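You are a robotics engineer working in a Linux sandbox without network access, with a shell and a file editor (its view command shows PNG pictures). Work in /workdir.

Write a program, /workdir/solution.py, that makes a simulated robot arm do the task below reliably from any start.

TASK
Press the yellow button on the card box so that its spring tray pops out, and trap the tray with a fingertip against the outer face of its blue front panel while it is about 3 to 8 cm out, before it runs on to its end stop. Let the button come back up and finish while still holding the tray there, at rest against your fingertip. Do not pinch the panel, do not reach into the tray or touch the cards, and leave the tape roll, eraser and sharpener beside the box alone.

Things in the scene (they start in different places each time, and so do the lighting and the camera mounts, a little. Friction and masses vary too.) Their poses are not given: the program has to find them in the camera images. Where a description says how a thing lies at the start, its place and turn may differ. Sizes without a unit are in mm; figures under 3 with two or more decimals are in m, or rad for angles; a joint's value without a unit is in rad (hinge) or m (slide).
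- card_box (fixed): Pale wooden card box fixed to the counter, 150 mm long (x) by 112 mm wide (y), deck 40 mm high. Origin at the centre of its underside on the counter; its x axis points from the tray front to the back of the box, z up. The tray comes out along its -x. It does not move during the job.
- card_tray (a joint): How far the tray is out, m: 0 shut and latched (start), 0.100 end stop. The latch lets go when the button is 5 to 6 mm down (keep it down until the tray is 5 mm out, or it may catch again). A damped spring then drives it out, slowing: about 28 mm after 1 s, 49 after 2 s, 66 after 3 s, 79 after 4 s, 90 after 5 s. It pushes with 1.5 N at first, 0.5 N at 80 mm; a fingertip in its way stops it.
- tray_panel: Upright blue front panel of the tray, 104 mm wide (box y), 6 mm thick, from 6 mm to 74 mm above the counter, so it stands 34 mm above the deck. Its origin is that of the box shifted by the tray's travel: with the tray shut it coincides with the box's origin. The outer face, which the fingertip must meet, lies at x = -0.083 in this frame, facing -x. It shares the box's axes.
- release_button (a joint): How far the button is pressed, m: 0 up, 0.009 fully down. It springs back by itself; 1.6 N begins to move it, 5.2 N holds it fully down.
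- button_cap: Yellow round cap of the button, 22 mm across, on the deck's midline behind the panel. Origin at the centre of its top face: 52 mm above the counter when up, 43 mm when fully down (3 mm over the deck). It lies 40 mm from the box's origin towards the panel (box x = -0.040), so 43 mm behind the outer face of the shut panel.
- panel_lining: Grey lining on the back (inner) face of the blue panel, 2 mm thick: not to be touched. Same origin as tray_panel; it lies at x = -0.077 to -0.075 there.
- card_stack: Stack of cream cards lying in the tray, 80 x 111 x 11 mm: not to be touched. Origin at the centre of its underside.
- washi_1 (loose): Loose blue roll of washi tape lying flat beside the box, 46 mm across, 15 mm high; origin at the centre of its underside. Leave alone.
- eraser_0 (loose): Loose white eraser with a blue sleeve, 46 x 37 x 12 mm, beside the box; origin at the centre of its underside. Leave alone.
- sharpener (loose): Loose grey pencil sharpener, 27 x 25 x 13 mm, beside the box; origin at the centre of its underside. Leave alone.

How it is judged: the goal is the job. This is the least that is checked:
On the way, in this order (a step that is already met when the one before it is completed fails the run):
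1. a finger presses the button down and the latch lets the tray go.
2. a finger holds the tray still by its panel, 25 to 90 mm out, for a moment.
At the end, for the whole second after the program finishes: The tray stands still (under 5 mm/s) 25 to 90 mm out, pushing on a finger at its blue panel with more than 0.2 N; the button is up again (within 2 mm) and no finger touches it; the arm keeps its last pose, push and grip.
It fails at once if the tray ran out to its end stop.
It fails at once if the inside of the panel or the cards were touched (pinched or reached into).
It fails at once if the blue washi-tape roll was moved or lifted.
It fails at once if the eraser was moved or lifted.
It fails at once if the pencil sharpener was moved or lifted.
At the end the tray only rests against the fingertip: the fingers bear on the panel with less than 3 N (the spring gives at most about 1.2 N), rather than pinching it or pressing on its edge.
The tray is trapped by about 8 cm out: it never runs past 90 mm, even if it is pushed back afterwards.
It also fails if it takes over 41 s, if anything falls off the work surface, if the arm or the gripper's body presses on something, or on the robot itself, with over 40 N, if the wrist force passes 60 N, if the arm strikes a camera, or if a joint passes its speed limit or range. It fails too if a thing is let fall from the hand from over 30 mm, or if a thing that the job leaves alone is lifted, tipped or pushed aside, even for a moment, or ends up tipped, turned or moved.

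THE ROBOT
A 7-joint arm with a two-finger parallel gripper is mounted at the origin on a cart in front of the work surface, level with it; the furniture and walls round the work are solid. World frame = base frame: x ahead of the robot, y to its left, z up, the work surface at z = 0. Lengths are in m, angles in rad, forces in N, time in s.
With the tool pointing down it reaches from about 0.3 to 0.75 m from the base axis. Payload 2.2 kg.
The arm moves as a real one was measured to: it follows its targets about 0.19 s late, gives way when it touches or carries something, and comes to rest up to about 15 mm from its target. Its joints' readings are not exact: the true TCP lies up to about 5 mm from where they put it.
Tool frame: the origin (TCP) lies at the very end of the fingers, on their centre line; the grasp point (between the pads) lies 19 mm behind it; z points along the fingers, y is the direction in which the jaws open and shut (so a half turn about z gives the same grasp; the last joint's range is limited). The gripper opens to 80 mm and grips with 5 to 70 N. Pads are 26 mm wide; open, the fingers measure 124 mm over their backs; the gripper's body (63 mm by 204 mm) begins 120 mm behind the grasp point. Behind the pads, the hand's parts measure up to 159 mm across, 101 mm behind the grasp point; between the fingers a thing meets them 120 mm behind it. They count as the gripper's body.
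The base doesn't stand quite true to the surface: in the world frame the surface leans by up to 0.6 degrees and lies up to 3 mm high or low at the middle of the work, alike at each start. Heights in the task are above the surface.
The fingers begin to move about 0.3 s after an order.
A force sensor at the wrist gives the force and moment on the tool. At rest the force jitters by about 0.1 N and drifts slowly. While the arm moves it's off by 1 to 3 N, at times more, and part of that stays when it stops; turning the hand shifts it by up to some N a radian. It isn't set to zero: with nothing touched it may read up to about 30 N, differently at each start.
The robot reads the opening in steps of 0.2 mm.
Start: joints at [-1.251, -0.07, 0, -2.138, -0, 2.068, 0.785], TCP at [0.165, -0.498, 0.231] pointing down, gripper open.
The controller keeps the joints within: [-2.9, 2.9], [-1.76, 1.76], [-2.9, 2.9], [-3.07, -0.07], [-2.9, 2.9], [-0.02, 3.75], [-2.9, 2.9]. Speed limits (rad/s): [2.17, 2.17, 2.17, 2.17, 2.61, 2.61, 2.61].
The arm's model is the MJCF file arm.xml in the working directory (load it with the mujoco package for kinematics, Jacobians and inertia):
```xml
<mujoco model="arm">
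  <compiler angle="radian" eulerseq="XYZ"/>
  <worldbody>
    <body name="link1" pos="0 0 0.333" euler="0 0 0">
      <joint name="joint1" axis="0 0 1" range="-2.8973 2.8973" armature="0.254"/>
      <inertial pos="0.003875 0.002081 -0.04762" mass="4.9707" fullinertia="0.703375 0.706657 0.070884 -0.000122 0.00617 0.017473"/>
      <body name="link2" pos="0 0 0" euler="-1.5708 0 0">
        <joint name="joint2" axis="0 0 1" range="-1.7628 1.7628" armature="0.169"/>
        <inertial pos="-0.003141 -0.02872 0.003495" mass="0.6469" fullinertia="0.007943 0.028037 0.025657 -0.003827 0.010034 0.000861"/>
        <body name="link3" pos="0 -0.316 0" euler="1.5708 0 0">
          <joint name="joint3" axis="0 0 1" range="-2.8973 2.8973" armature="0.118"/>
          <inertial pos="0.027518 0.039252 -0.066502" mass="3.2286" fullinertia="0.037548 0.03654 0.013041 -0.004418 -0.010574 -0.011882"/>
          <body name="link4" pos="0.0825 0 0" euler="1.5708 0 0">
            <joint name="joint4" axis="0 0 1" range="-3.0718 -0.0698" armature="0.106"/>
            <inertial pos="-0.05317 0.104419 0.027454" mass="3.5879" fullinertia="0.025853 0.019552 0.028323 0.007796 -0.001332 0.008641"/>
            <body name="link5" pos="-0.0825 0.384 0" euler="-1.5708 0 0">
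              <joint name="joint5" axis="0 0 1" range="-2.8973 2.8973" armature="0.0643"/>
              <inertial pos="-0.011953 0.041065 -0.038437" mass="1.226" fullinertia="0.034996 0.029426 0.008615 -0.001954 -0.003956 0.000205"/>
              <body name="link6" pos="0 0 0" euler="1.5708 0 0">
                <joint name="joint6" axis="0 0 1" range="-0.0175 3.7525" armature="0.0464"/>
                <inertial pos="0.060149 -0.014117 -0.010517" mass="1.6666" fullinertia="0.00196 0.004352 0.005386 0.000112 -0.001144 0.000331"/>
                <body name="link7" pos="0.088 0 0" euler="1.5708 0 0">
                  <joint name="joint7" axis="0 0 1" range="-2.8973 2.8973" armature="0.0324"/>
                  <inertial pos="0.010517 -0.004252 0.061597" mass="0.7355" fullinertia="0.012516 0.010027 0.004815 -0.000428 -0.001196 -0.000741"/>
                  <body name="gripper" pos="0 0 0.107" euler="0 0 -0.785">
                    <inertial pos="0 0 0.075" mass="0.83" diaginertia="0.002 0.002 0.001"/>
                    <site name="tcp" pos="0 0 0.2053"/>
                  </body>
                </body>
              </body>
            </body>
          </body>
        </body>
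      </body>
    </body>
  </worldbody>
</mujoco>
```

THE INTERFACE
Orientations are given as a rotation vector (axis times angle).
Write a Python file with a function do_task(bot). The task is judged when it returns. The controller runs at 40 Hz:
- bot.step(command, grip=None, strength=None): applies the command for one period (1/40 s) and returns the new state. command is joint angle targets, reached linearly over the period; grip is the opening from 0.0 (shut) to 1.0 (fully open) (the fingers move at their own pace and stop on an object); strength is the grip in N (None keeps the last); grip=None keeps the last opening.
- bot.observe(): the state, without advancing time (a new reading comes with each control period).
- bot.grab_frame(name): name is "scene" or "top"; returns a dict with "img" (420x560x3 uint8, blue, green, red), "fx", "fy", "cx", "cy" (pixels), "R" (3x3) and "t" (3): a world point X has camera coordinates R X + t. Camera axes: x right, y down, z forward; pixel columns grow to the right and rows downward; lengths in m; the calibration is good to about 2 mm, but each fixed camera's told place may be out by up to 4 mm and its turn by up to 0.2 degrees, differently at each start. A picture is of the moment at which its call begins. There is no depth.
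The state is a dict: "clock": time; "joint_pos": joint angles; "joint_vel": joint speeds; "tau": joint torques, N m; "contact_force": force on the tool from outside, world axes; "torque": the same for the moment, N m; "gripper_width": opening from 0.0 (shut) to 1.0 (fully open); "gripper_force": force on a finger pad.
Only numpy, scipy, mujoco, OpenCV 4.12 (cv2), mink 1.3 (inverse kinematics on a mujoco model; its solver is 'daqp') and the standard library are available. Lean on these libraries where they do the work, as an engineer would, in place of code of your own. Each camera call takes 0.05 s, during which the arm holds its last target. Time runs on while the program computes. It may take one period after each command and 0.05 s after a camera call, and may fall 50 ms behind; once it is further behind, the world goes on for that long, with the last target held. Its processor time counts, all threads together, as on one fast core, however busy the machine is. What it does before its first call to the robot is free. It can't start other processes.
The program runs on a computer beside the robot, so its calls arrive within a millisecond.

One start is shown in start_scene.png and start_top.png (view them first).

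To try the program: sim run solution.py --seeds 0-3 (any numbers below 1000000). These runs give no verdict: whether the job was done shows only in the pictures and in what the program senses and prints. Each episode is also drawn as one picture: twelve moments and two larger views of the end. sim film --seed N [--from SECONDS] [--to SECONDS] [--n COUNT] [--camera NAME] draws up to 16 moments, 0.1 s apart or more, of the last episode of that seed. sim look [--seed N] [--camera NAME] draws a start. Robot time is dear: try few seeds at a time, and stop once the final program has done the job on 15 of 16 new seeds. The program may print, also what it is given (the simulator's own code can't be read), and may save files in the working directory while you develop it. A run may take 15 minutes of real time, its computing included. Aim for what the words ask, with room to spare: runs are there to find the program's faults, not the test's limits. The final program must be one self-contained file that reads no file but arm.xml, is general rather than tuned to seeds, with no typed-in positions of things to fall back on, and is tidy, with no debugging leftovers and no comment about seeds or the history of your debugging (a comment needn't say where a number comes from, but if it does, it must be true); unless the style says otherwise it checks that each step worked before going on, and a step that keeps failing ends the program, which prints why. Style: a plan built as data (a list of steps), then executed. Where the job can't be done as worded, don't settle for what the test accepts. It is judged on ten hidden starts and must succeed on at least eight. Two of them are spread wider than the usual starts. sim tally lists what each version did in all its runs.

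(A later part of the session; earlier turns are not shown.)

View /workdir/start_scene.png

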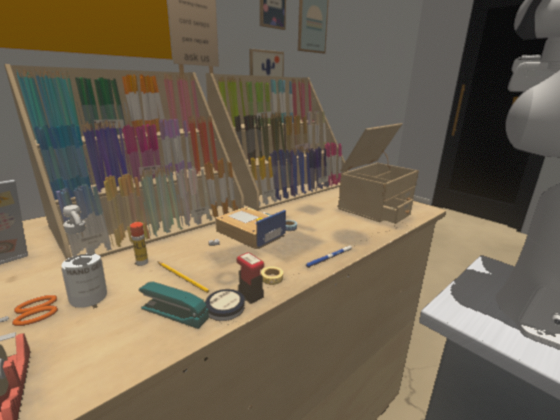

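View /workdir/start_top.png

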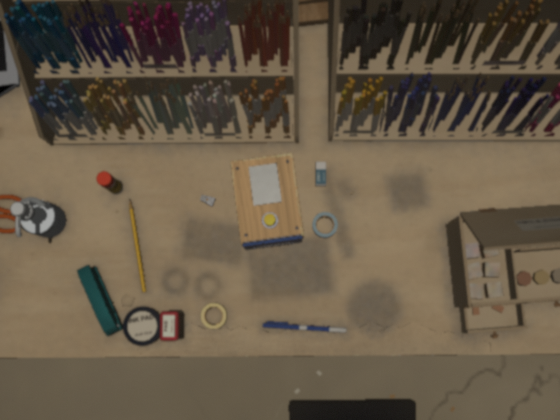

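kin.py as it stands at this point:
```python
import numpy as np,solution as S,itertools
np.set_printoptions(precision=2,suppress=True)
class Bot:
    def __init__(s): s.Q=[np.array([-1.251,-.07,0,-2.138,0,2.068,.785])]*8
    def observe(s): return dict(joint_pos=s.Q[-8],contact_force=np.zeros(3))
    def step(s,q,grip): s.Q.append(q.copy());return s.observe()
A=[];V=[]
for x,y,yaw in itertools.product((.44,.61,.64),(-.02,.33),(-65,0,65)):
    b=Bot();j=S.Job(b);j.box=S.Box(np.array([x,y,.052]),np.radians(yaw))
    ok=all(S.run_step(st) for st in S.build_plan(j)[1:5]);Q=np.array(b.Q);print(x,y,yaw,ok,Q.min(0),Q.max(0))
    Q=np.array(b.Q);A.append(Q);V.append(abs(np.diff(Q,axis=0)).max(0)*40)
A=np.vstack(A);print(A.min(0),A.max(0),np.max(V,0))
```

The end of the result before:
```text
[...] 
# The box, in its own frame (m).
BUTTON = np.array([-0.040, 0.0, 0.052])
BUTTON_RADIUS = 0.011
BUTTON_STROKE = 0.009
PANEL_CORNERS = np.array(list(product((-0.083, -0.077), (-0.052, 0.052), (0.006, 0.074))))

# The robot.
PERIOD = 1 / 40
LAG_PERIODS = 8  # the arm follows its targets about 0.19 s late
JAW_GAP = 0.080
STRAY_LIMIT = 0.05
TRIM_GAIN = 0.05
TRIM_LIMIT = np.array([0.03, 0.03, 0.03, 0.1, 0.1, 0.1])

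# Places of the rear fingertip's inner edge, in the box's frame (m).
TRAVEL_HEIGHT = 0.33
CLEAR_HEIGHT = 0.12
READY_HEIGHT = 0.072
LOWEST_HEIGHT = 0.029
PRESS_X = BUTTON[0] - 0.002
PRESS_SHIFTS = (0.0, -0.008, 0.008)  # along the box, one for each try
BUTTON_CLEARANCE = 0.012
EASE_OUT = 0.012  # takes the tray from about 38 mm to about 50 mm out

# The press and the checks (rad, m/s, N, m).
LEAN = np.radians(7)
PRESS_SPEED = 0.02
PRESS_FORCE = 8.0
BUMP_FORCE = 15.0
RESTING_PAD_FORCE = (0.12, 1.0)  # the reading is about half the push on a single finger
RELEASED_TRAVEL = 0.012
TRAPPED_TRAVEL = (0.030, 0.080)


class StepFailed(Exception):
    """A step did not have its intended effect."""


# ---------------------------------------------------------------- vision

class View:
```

```bash
cd /workdir; sed -i 's/^PRESS_SHIFTS = .*/PRESS_SHIFTS = (0.0, 0.010, -0.010)  # one for each try; away from the lining first/' solution.py; python kin.py | grep -c True; sim run solution.py --seeds 1000-1007 | tee out1.txt
cat > ends.py <<'E'
import sys,re,cv2,numpy as np
fs=re.findall(r'/workdir/pics/film\S+png',open(sys.argv[1]).read());T=[]
for f in fs:
    im=cv2.imread(f);a=cv2.resize(im[840:1000,800:1040],None,fx=2,fy=2,interpolation=cv2.INTER_CUBIC);cv2.putText(a,f[-8:-4],(5,20),0,.7,(255,255,255),2)
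    b=cv2.resize(im[82:162,100:220],None,fx=4,fy=4,interpolation=cv2.INTER_CUBIC)
    T.append(np.hstack([b,a]))
cv2.imwrite('pics/ends.png',np.vstack([np.hstack(T[i:i+2]) for i in range(0,len(T),2)]))
E
python ends.py out1.txt
```

View /workdir/pics/ends.png

```text
18
seed 1000: ran (18.4 s, 0.07 s of it while the program computed)
  peaks (forces smoothed over 0.04 s; joint_speed as a share of its limit): {'wrist_N': 9.73, 'joint_speed': 0.3}
  printed:
    The tray rests against the fingertip, 50 mm out.
seed 1001: ran (18.22 s)
  peaks (forces smoothed over 0.04 s; joint_speed as a share of its limit): {'wrist_N': 9.58, 'joint_speed': 0.37}
  printed:
    The tray rests against the fingertip, 52 mm out.
seed 1002: ran (18.41 s, 0.06 s of it while the program computed)
  peaks (forces smoothed over 0.04 s; joint_speed as a share of its limit): {'wrist_N': 10.91, 'joint_speed': 0.29}
  printed:
    The tray rests against the fingertip, 52 mm out.
seed 1003: ran (18.25 s)
  peaks (forces smoothed over 0.04 s; joint_speed as a share of its limit): {'wrist_N': 10.46, 'joint_speed': 0.28}
  printed:
    The tray rests against the fingertip, 54 mm out.
seed 1004: ran (18.4 s)
  peaks (forces smoothed over 0.04 s; joint_speed as a share of its limit): {'wrist_N': 10.59, 'joint_speed': 0.28}
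  printed:
    The tray rests against the fingertip, 51 mm out.
seed 1005: ran (18.45 s)
  peaks (forces smoothed over 0.04 s; joint_speed as a share of its limit): {'wrist_N': 11.31, 'joint_speed': 0.36}
  printed:
    The tray rests against the fingertip, 55 mm out.
seed 1006: ran (18.42 s)
  peaks (forces smoothed over 0.04 s; joint_speed as a share of its limit): {'wrist_N': 11.19, 'joint_speed': 0.34}
  printed:
    The tray rests against the fingertip, 52 mm out.
seed 1007: ran (18.3 s)
  peaks (forces smoothed over 0.04 s; joint_speed as a share of its limit): {'wrist_N': 10.17, 'joint_speed': 0.35}
  printed:
    The tray rests against the fingertip, 55 mm out.
seed 1000 drawn, picture: /workdir/pics/film_32_1000.png
seed 1001 drawn, picture: /workdir/pics/film_32_1001.png
seed 1002 drawn, picture: /workdir/pics/film_32_1002.png
seed 1003 drawn, picture: /workdir/pics/film_32_1003.png
seed 1004 drawn, picture: /workdir/pics/film_32_1004.png
seed 1005 drawn, picture: /workdir/pics/film_32_1005.png
seed 1006 drawn, picture: /workdir/pics/film_32_1006.png
seed 1007 drawn, picture: /workdir/pics/film_32_1007.png
8 run
```

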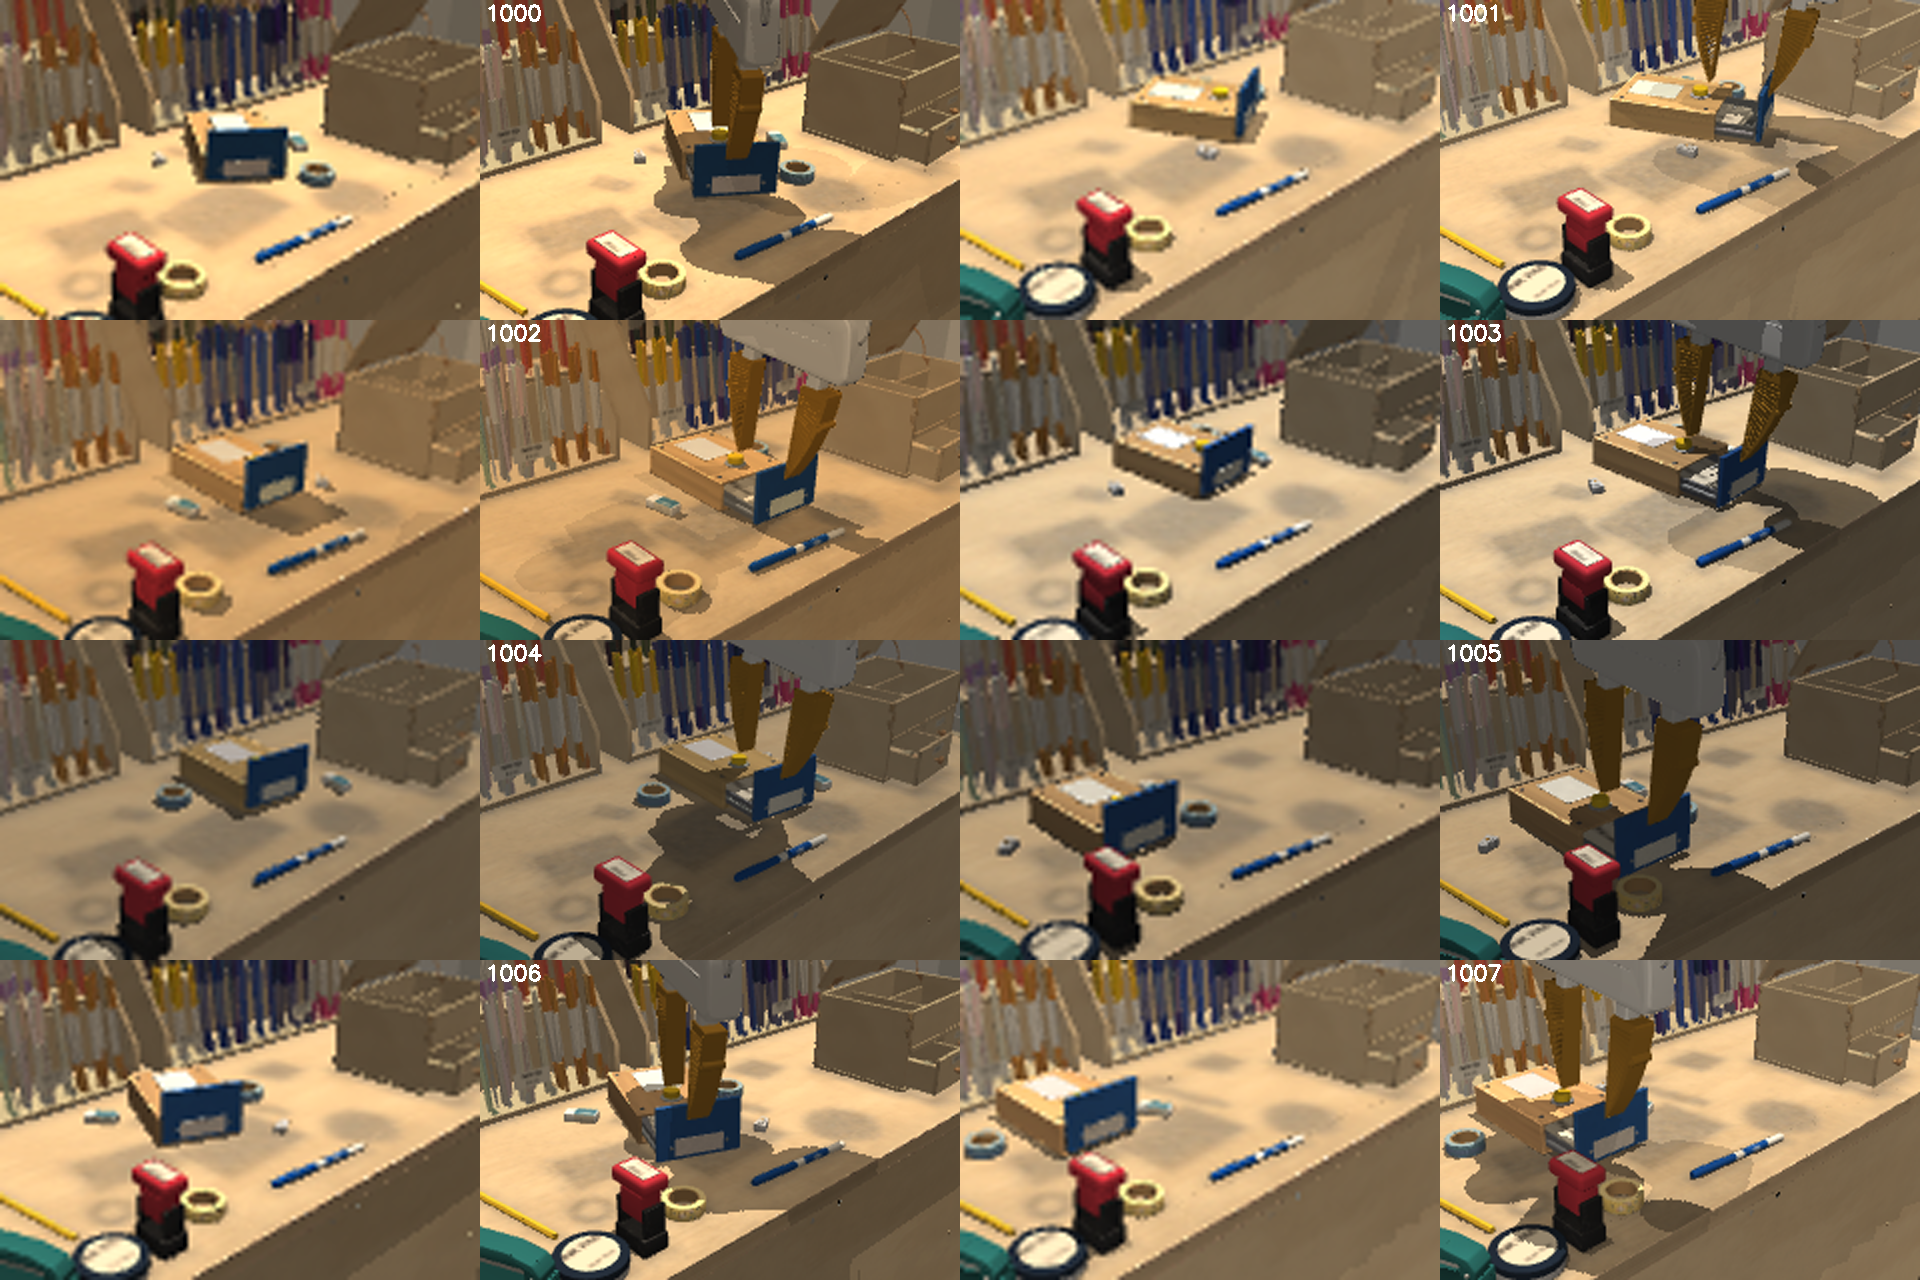

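```bash
cd /workdir; sim run solution.py --seeds 1008-1015 | tee out2.txt | grep -v drawn; python ends.py out2.txt; sim tally; sed -n '185,400p' solution.py
```

View /workdir/pics/ends.png

```text
seed 1008: ran (18.31 s, 0.08 s of it while the program computed)
  peaks (forces smoothed over 0.04 s; joint_speed as a share of its limit): {'wrist_N': 10.48, 'joint_speed': 0.33}
  printed:
    The tray rests against the fingertip, 55 mm out.
seed 1009: ran (18.39 s, 0.12 s of it while the program computed)
  peaks (forces smoothed over 0.04 s; joint_speed as a share of its limit): {'wrist_N': 10.53, 'joint_speed': 0.3}
  printed:
    The tray rests against the fingertip, 51 mm out.
seed 1010: ran (18.22 s)
  peaks (forces smoothed over 0.04 s; joint_speed as a share of its limit): {'wrist_N': 10.25, 'joint_speed': 0.3}
  printed:
    The tray rests against the fingertip, 56 mm out.
seed 1011: ran (18.37 s)
  peaks (forces smoothed over 0.04 s; joint_speed as a share of its limit): {'wrist_N': 10.55, 'joint_speed': 0.31}
  printed:
    The tray rests against the fingertip, 49 mm out.
seed 1012: ran (18.36 s, 0.06 s of it while the program computed)
  peaks (forces smoothed over 0.04 s; joint_speed as a share of its limit): {'wrist_N': 10.78, 'joint_speed': 0.33}
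  printed:
    The tray rests against the fingertip, 54 mm out.
seed 1013: ran (18.32 s, 0.1 s of it while the program computed)
  peaks (forces smoothed over 0.04 s; joint_speed as a share of its limit): {'wrist_N': 10.3, 'joint_speed': 0.28}
  printed:
    The tray rests against the fingertip, 55 mm out.
seed 1014: ran (18.22 s)
  peaks (forces smoothed over 0.04 s; joint_speed as a share of its limit): {'wrist_N': 9.47, 'joint_speed': 0.33}
  printed:
    The tray rests against the fingertip, 54 mm out.
seed 1015: ran (18.27 s)
  peaks (forces smoothed over 0.04 s; joint_speed as a share of its limit): {'wrist_N': 9.81, 'joint_speed': 0.32}
  printed:
    The tray rests against the fingertip, 57 mm out.
8 run
version 1, grab.py: 8 runs, on seeds 0-7; peak wrist force 0 N, highest fall 0 mm, largest shift of a thing to be left alone 0 mm
version 2, dev.py: 1 runs, on seeds 1; peak wrist force 1 N, highest fall 0 mm, largest shift of a thing to be left alone 0 mm
version 3, dev.py: 1 runs, on seeds 1; peak wrist force 14 N, highest fall 0 mm, largest shift of a thing to be left alone 0 mm
version 4, dev.py: 2 runs, on seeds 2-3; peak wrist force 11 N, highest fall 0 mm, largest shift of a thing to be left alone 0 mm
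version 5, dev.py: 7 runs, on seeds 39,45-46,52-53,59-60; peak wrist force 26 N, highest fall 0 mm, largest shift of a thing to be left alone 0 mm
version 6, dev.py: 2 runs, on seeds 46,60; peak wrist force 11 N, highest fall 0 mm, largest shift of a thing to be left alone 0 mm
version 7, dev.py: 1 runs, on seeds 4; peak wrist force 13 N, highest fall 0 mm, largest shift of a thing to be left alone 0 mm
version 8, dev.py: 1 runs, on seeds 5; peak wrist force 12 N, highest fall 0 mm, largest shift of a thing to be left alone 0 mm
version 9, dev.py: 1 runs, on seeds 4; peak wrist force 11 N, highest fall 0 mm, largest shift of a thing to be left alone 0 mm
version 10, solution.py as it stands: 16 runs, on seeds 1000-1015; peak wrist force 11 N, highest fall 0 mm, largest shift of a thing to be left alone 0 mm
    move = least_squares(misfit, np.zeros(3)).x
    return Box(box.button + move, box.yaw), panel_pixel - scene.project(panel + move)


def tray_travel(scene, box, image_shift):
    """How far the tray is out, from the panel's outline in the scene view."""
    travels = np.arange(-0.004, 0.106, 0.001)
    shut, out = box.panel(), box.turn.apply([-1.0, 0.0, 0.0])
    outlines = scene.project(shut + travels[:, None, None] * out) + image_shift
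    contrasts = [scene.outline_contrast(corners) for corners in outlines]
    if max(contrasts) < 0.05:
        raise StepFailed("the panel is not visible in the scene view")
    return travels[np.argmax(contrasts)]


# ---------------------------------------------------------------- arm

class Arm:
    """Cartesian control of the inner edge of the rear fingertip, jaws open.

    The arm rests off its targets, so a slow integrator trims the commanded pose
    until the measured pose meets the wanted one.
    """
    TIP = np.array([0.0, JAW_GAP / 2, 0.0])

    def __init__(self, bot):
        model = mujoco.MjModel.from_xml_path("arm.xml")
        self.measured = mink.Configuration(model)
        self.commanded = mink.Configuration(model)
        self.limits = [mink.ConfigurationLimit(model), mink.VelocityLimit(
            model, {model.joint(i).name: 1.5 for i in range(model.njnt)})]
        self.pose_task = mink.FrameTask("tcp", "site", position_cost=1.0, orientation_cost=0.5)
        self.posture_task = mink.PostureTask(model, cost=[0, 0, 0.02, 0, 0, 0, 0])
        self.bot = bot
        self.read(bot.observe())
        self.commanded.update(self.state["joint_pos"])
        self.posture_task.set_target_from_configuration(self.commanded)
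        self.trim = np.zeros(6)
        self.wanted = deque([(self.position, self.rotation)] * LAG_PERIODS, maxlen=LAG_PERIODS)

    def read(self, state):
        self.state = state
        self.measured.update(state["joint_pos"])
        tcp = self.measured.get_transform_frame_to_world("tcp", "site")
        self.position = tcp.apply(self.TIP)
        self.rotation = Rotation.from_matrix(tcp.rotation().as_matrix())
        self.force = np.asarray(state["contact_force"])

    def step(self, position, rotation, trimming):
        if trimming:
            due_position, due_rotation = self.wanted[0]
            error = np.append(due_position - self.position, (due_rotation * self.rotation.inv()).as_rotvec())
            self.trim = np.clip(self.trim + TRIM_GAIN * error, -TRIM_LIMIT, TRIM_LIMIT)
        self.wanted.append((position, rotation))
        turn = Rotation.from_rotvec(self.trim[3:]) * rotation
        self.pose_task.set_target(mink.SE3.from_rotation_and_translation(
            mink.SO3.from_matrix(turn.as_matrix()), position + self.trim[:3] - turn.apply(self.TIP)))
        velocity = mink.solve_ik(self.commanded, [self.pose_task, self.posture_task], PERIOD, "daqp",
                                 damping=1e-6, limits=self.limits)
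        self.commanded.integrate_inplace(velocity, PERIOD)
        self.read(self.bot.step(self.commanded.q, grip=1.0))

    def hold(self, seconds, reading="contact_force"):
        """Keep the command as it is; returns the mean of a reading meanwhile."""
        values = []
        for _ in range(round(seconds / PERIOD)):
            self.step(*self.wanted[-1], trimming=False)
            values.append(self.state[reading])
        return np.mean(values, axis=0)

    def path_to(self, position, rotation, seconds):
        """Poses along a minimum-jerk path from the wanted pose.

        The path swings about the base axis and carries the hand round with it, so
        that the last joint turns no further than it must and stays within its range.
        """
        start, start_rotation = self.wanted[-1]
        phase = np.linspace(0, 1, round(seconds / PERIOD) + 1)[1:]
        share = np.clip(phase ** 3 * (10 - 15 * phase + 6 * phase ** 2), 0, 1)
        swing = np.arctan2(position[1], position[0]) - np.arctan2(start[1], start[0])
        unswing = Rotation.from_euler("z", -swing)
        places = start + share[:, None] * (unswing.apply(position) - start)
        turns = Slerp([0, 1], Rotation.concatenate([start_rotation, unswing * rotation]))(share)
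        swings = Rotation.from_euler("z", swing * share[:, None])
        return zip(swings.apply(places), swings * turns)

    def move(self, position, rotation, seconds):
        """Move through free space; on meeting something or straying, go back and fail."""
        start, start_force = self.wanted[-1], self.force
        for pose in self.path_to(position, rotation, seconds):
            self.step(*pose, trimming=True)
            bumped = np.linalg.norm(self.force - start_force) > BUMP_FORCE
            if bumped or np.linalg.norm(self.position - self.wanted[0][0]) > STRAY_LIMIT:
                self.withdraw(*start, seconds)
                raise StepFailed("the hand met something" if bumped else "the hand strayed from its path")

    def withdraw(self, position, rotation, seconds):
        """Move out of a contact, with the trim frozen so that the contact cannot wind it up."""
        for pose in self.path_to(position, rotation, seconds):
            self.step(*pose, trimming=False)
        self.hold(LAG_PERIODS * PERIOD)

    def push_down(self, lowest):
        """Descend until something pushes back firmly."""
        rest = self.hold(0.2)
        position, rotation = self.wanted[-1]
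        while self.force[2] - rest[2] < PRESS_FORCE:
            if self.position[2] < lowest:
                raise StepFailed("the fingertip found nothing to press")
            position = position - [0, 0, PRESS_SPEED * PERIOD]
            self.step(position, rotation, trimming=False)

    def settle(self, tolerance, timeout=2.0):
        """Wait until the fingertip has stayed within tolerance of the wanted place."""
        errors = deque([np.inf] * 5, maxlen=5)
        for _ in range(round(timeout / PERIOD)):
            self.step(*self.wanted[-1], trimming=True)
            errors.append(np.linalg.norm(self.position - self.wanted[-1][0]))
            if max(errors) < tolerance:
                return
        raise StepFailed(f"the fingertip rests {1000 * errors[-1]:.0f} mm from its target")


# ---------------------------------------------------------------- the job

class Job:
    """The actions and checks that the plan is made of, and what they have found out."""

    def __init__(self, bot):
        self.bot = bot
        self.arm = Arm(bot)
        self.box = None
        self.image_shift = None
        self.presses = 0
        self.pressed_height = None

    @property
    def press_x(self):
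        return PRESS_X + PRESS_SHIFTS[self.presses]

    def look(self, camera):
        return View(self.bot.grab_frame(camera))

    def travel(self):
        return tray_travel(self.look("scene"), self.box, self.image_shift)

    def pose_at(self, x, height):
        """On the box's midline, jaws along it, leaning so that the front fingertip is the lower one."""
        down = Rotation.from_matrix([[0, 1, 0], [1, 0, 0], [0, 0, -1]])
        return self.box.to_world([x, 0, height]), self.box.turn * Rotation.from_euler("y", -LEAN) * down

    def hold_pose(self, ease_out):
        return self.pose_at(self.press_x - ease_out, self.pressed_height + BUTTON_STROKE + BUTTON_CLEARANCE)

    def fingertip_height(self):
        return self.arm.position[2] - self.box.button[2] + BUTTON[2]

    def find_box(self):
        self.box, self.image_shift = locate_box(self.look("top"), self.look("scene"))

    def check_shut(self):
        travel = self.travel()
        if travel > RELEASED_TRAVEL / 2:
            raise StepFailed(f"the tray seems to be {1000 * travel:.0f} mm out already")

    def rise(self):
        position, rotation = self.arm.wanted[-1]
        self.arm.move(np.append(position[:2], TRAVEL_HEIGHT), rotation, 1.2)

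    def go_over_button(self, height, seconds):
        self.arm.move(*self.pose_at(self.press_x, height), seconds)

    def press(self):
        self.arm.push_down(lowest=self.box.to_world([0, 0, LOWEST_HEIGHT])[2])

    def check_released(self):
        for _ in range(6):
            self.arm.hold(0.15)
            if self.travel() > RELEASED_TRAVEL:
                self.pressed_height = self.fingertip_height()
                return
        raise StepFailed("the tray did not come out")

    def aim_again(self):
        """Lift and shift along the box, keeping the trim, which suits a downward move."""
        self.arm.withdraw(*self.pose_at(self.press_x, READY_HEIGHT), 1.0)
        self.presses += 1
        self.arm.withdraw(*self.pose_at(self.press_x, READY_HEIGHT), 0.5)

    def lift_off_button(self):
        self.arm.withdraw(*self.hold_pose(0.0), 1.0)

    def ease_out(self):
        self.arm.move(*self.hold_pose(EASE_OUT), 1.0)

    def check_trapped(self):
        before = self.travel()
        pad_force = self.arm.hold(1.0, "gripper_force")
        travel = self.travel()
        if abs(travel - before) > 0.003:
            raise StepFailed("the tray is still moving")
        if not TRAPPED_TRAVEL[0] < travel < TRAPPED_TRAVEL[1]:
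            raise StepFailed(f"the tray stands {1000 * travel:.0f} mm out")
        if not RESTING_PAD_FORCE[0] < pad_force < RESTING_PAD_FORCE[1]:
            raise StepFailed(f"the pads read {pad_force:.2f} N, which is not the tray resting on a finger")
        if self.fingertip_height() < self.pressed_height + BUTTON_STROKE + BUTTON_CLEARANCE / 2:
            raise StepFailed("the rear finger is not clear of the button")
        print(f"The tray rests against the fingertip, {1000 * travel:.0f} mm out.")


@dataclass
class Step:
    """An action and its check; either may raise StepFailed. `recover` runs before a retry."""
    name: str
    action: Callable
    check: Callable
```

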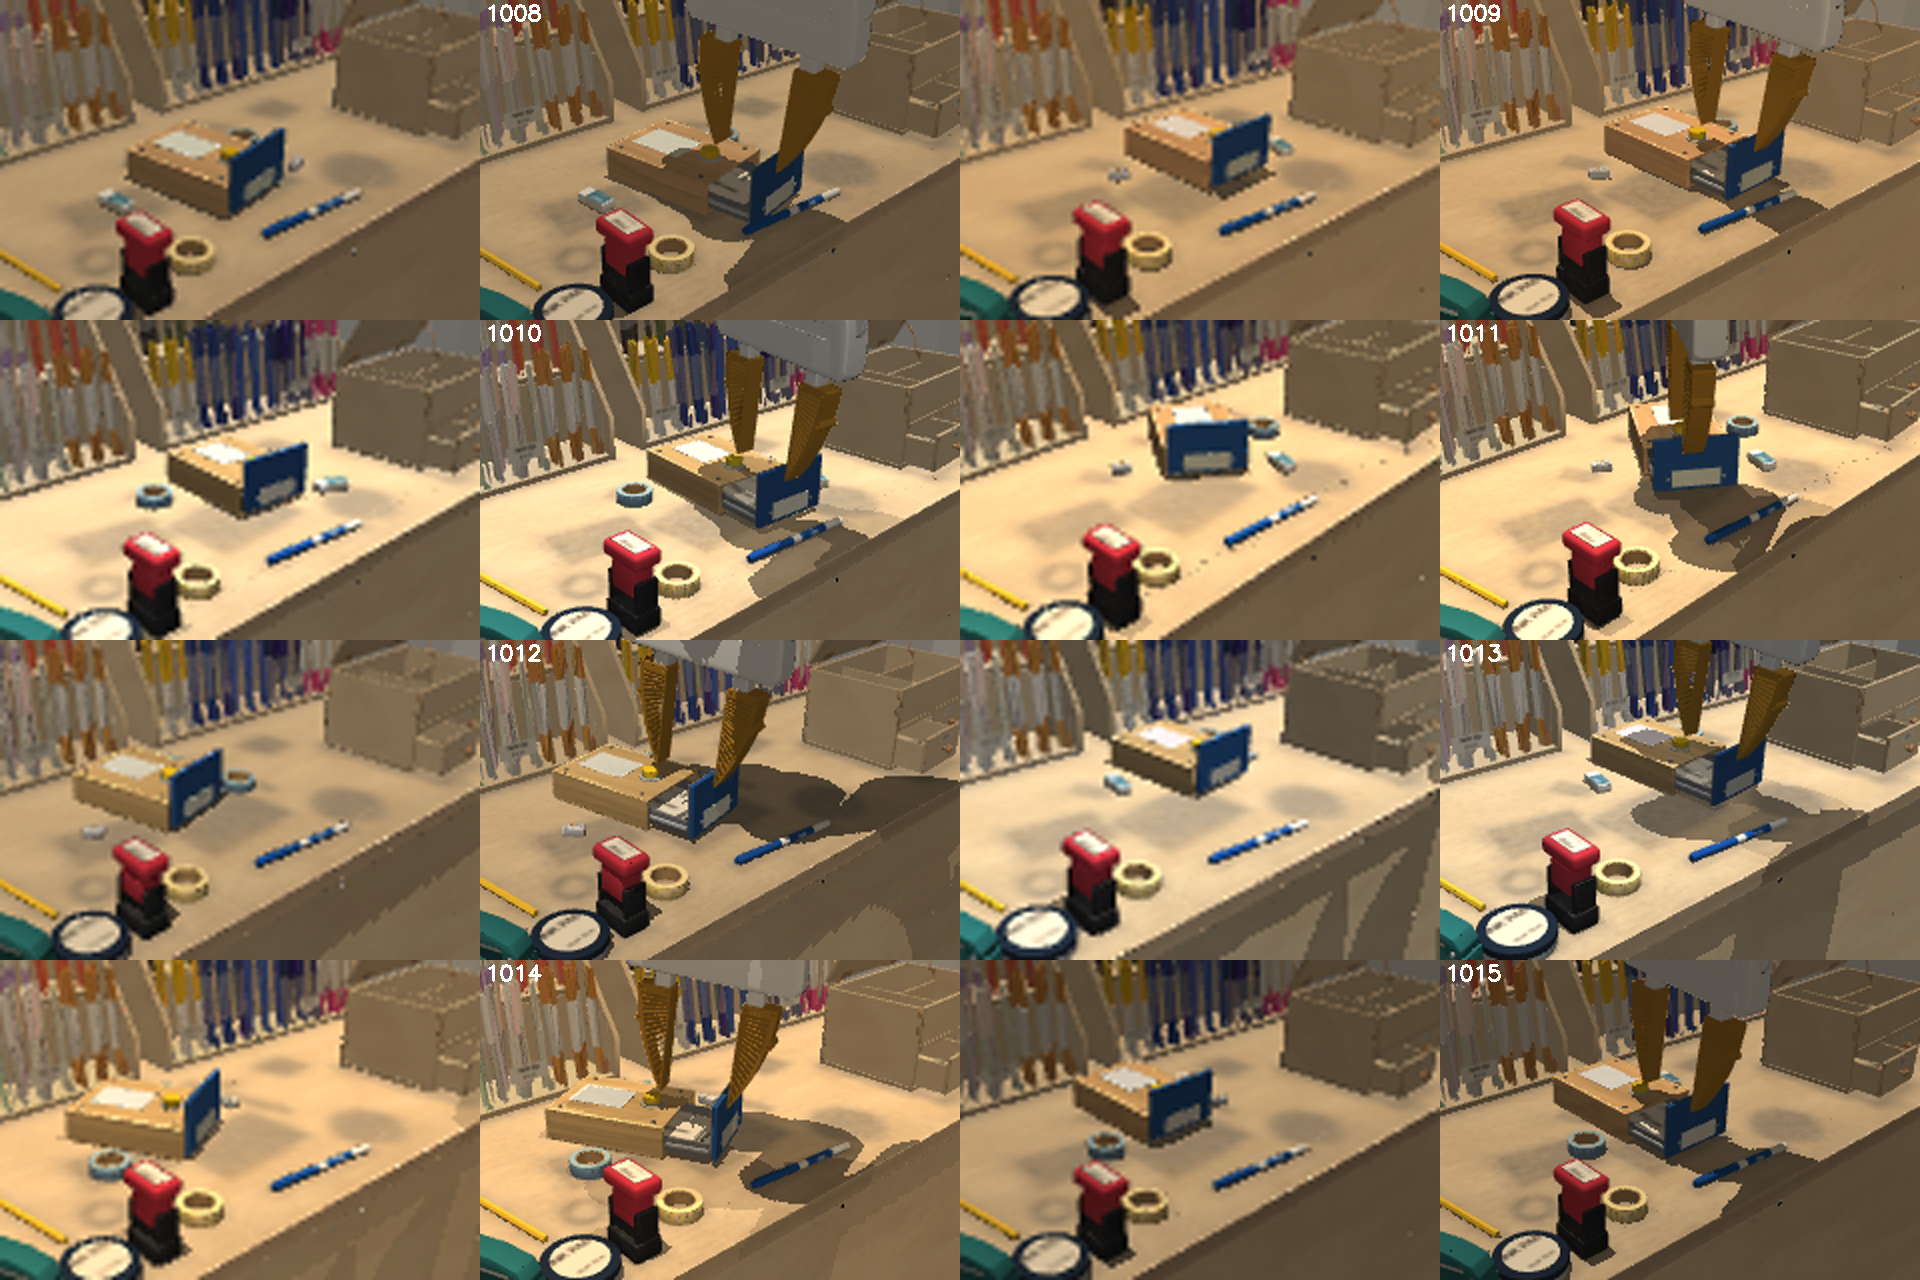

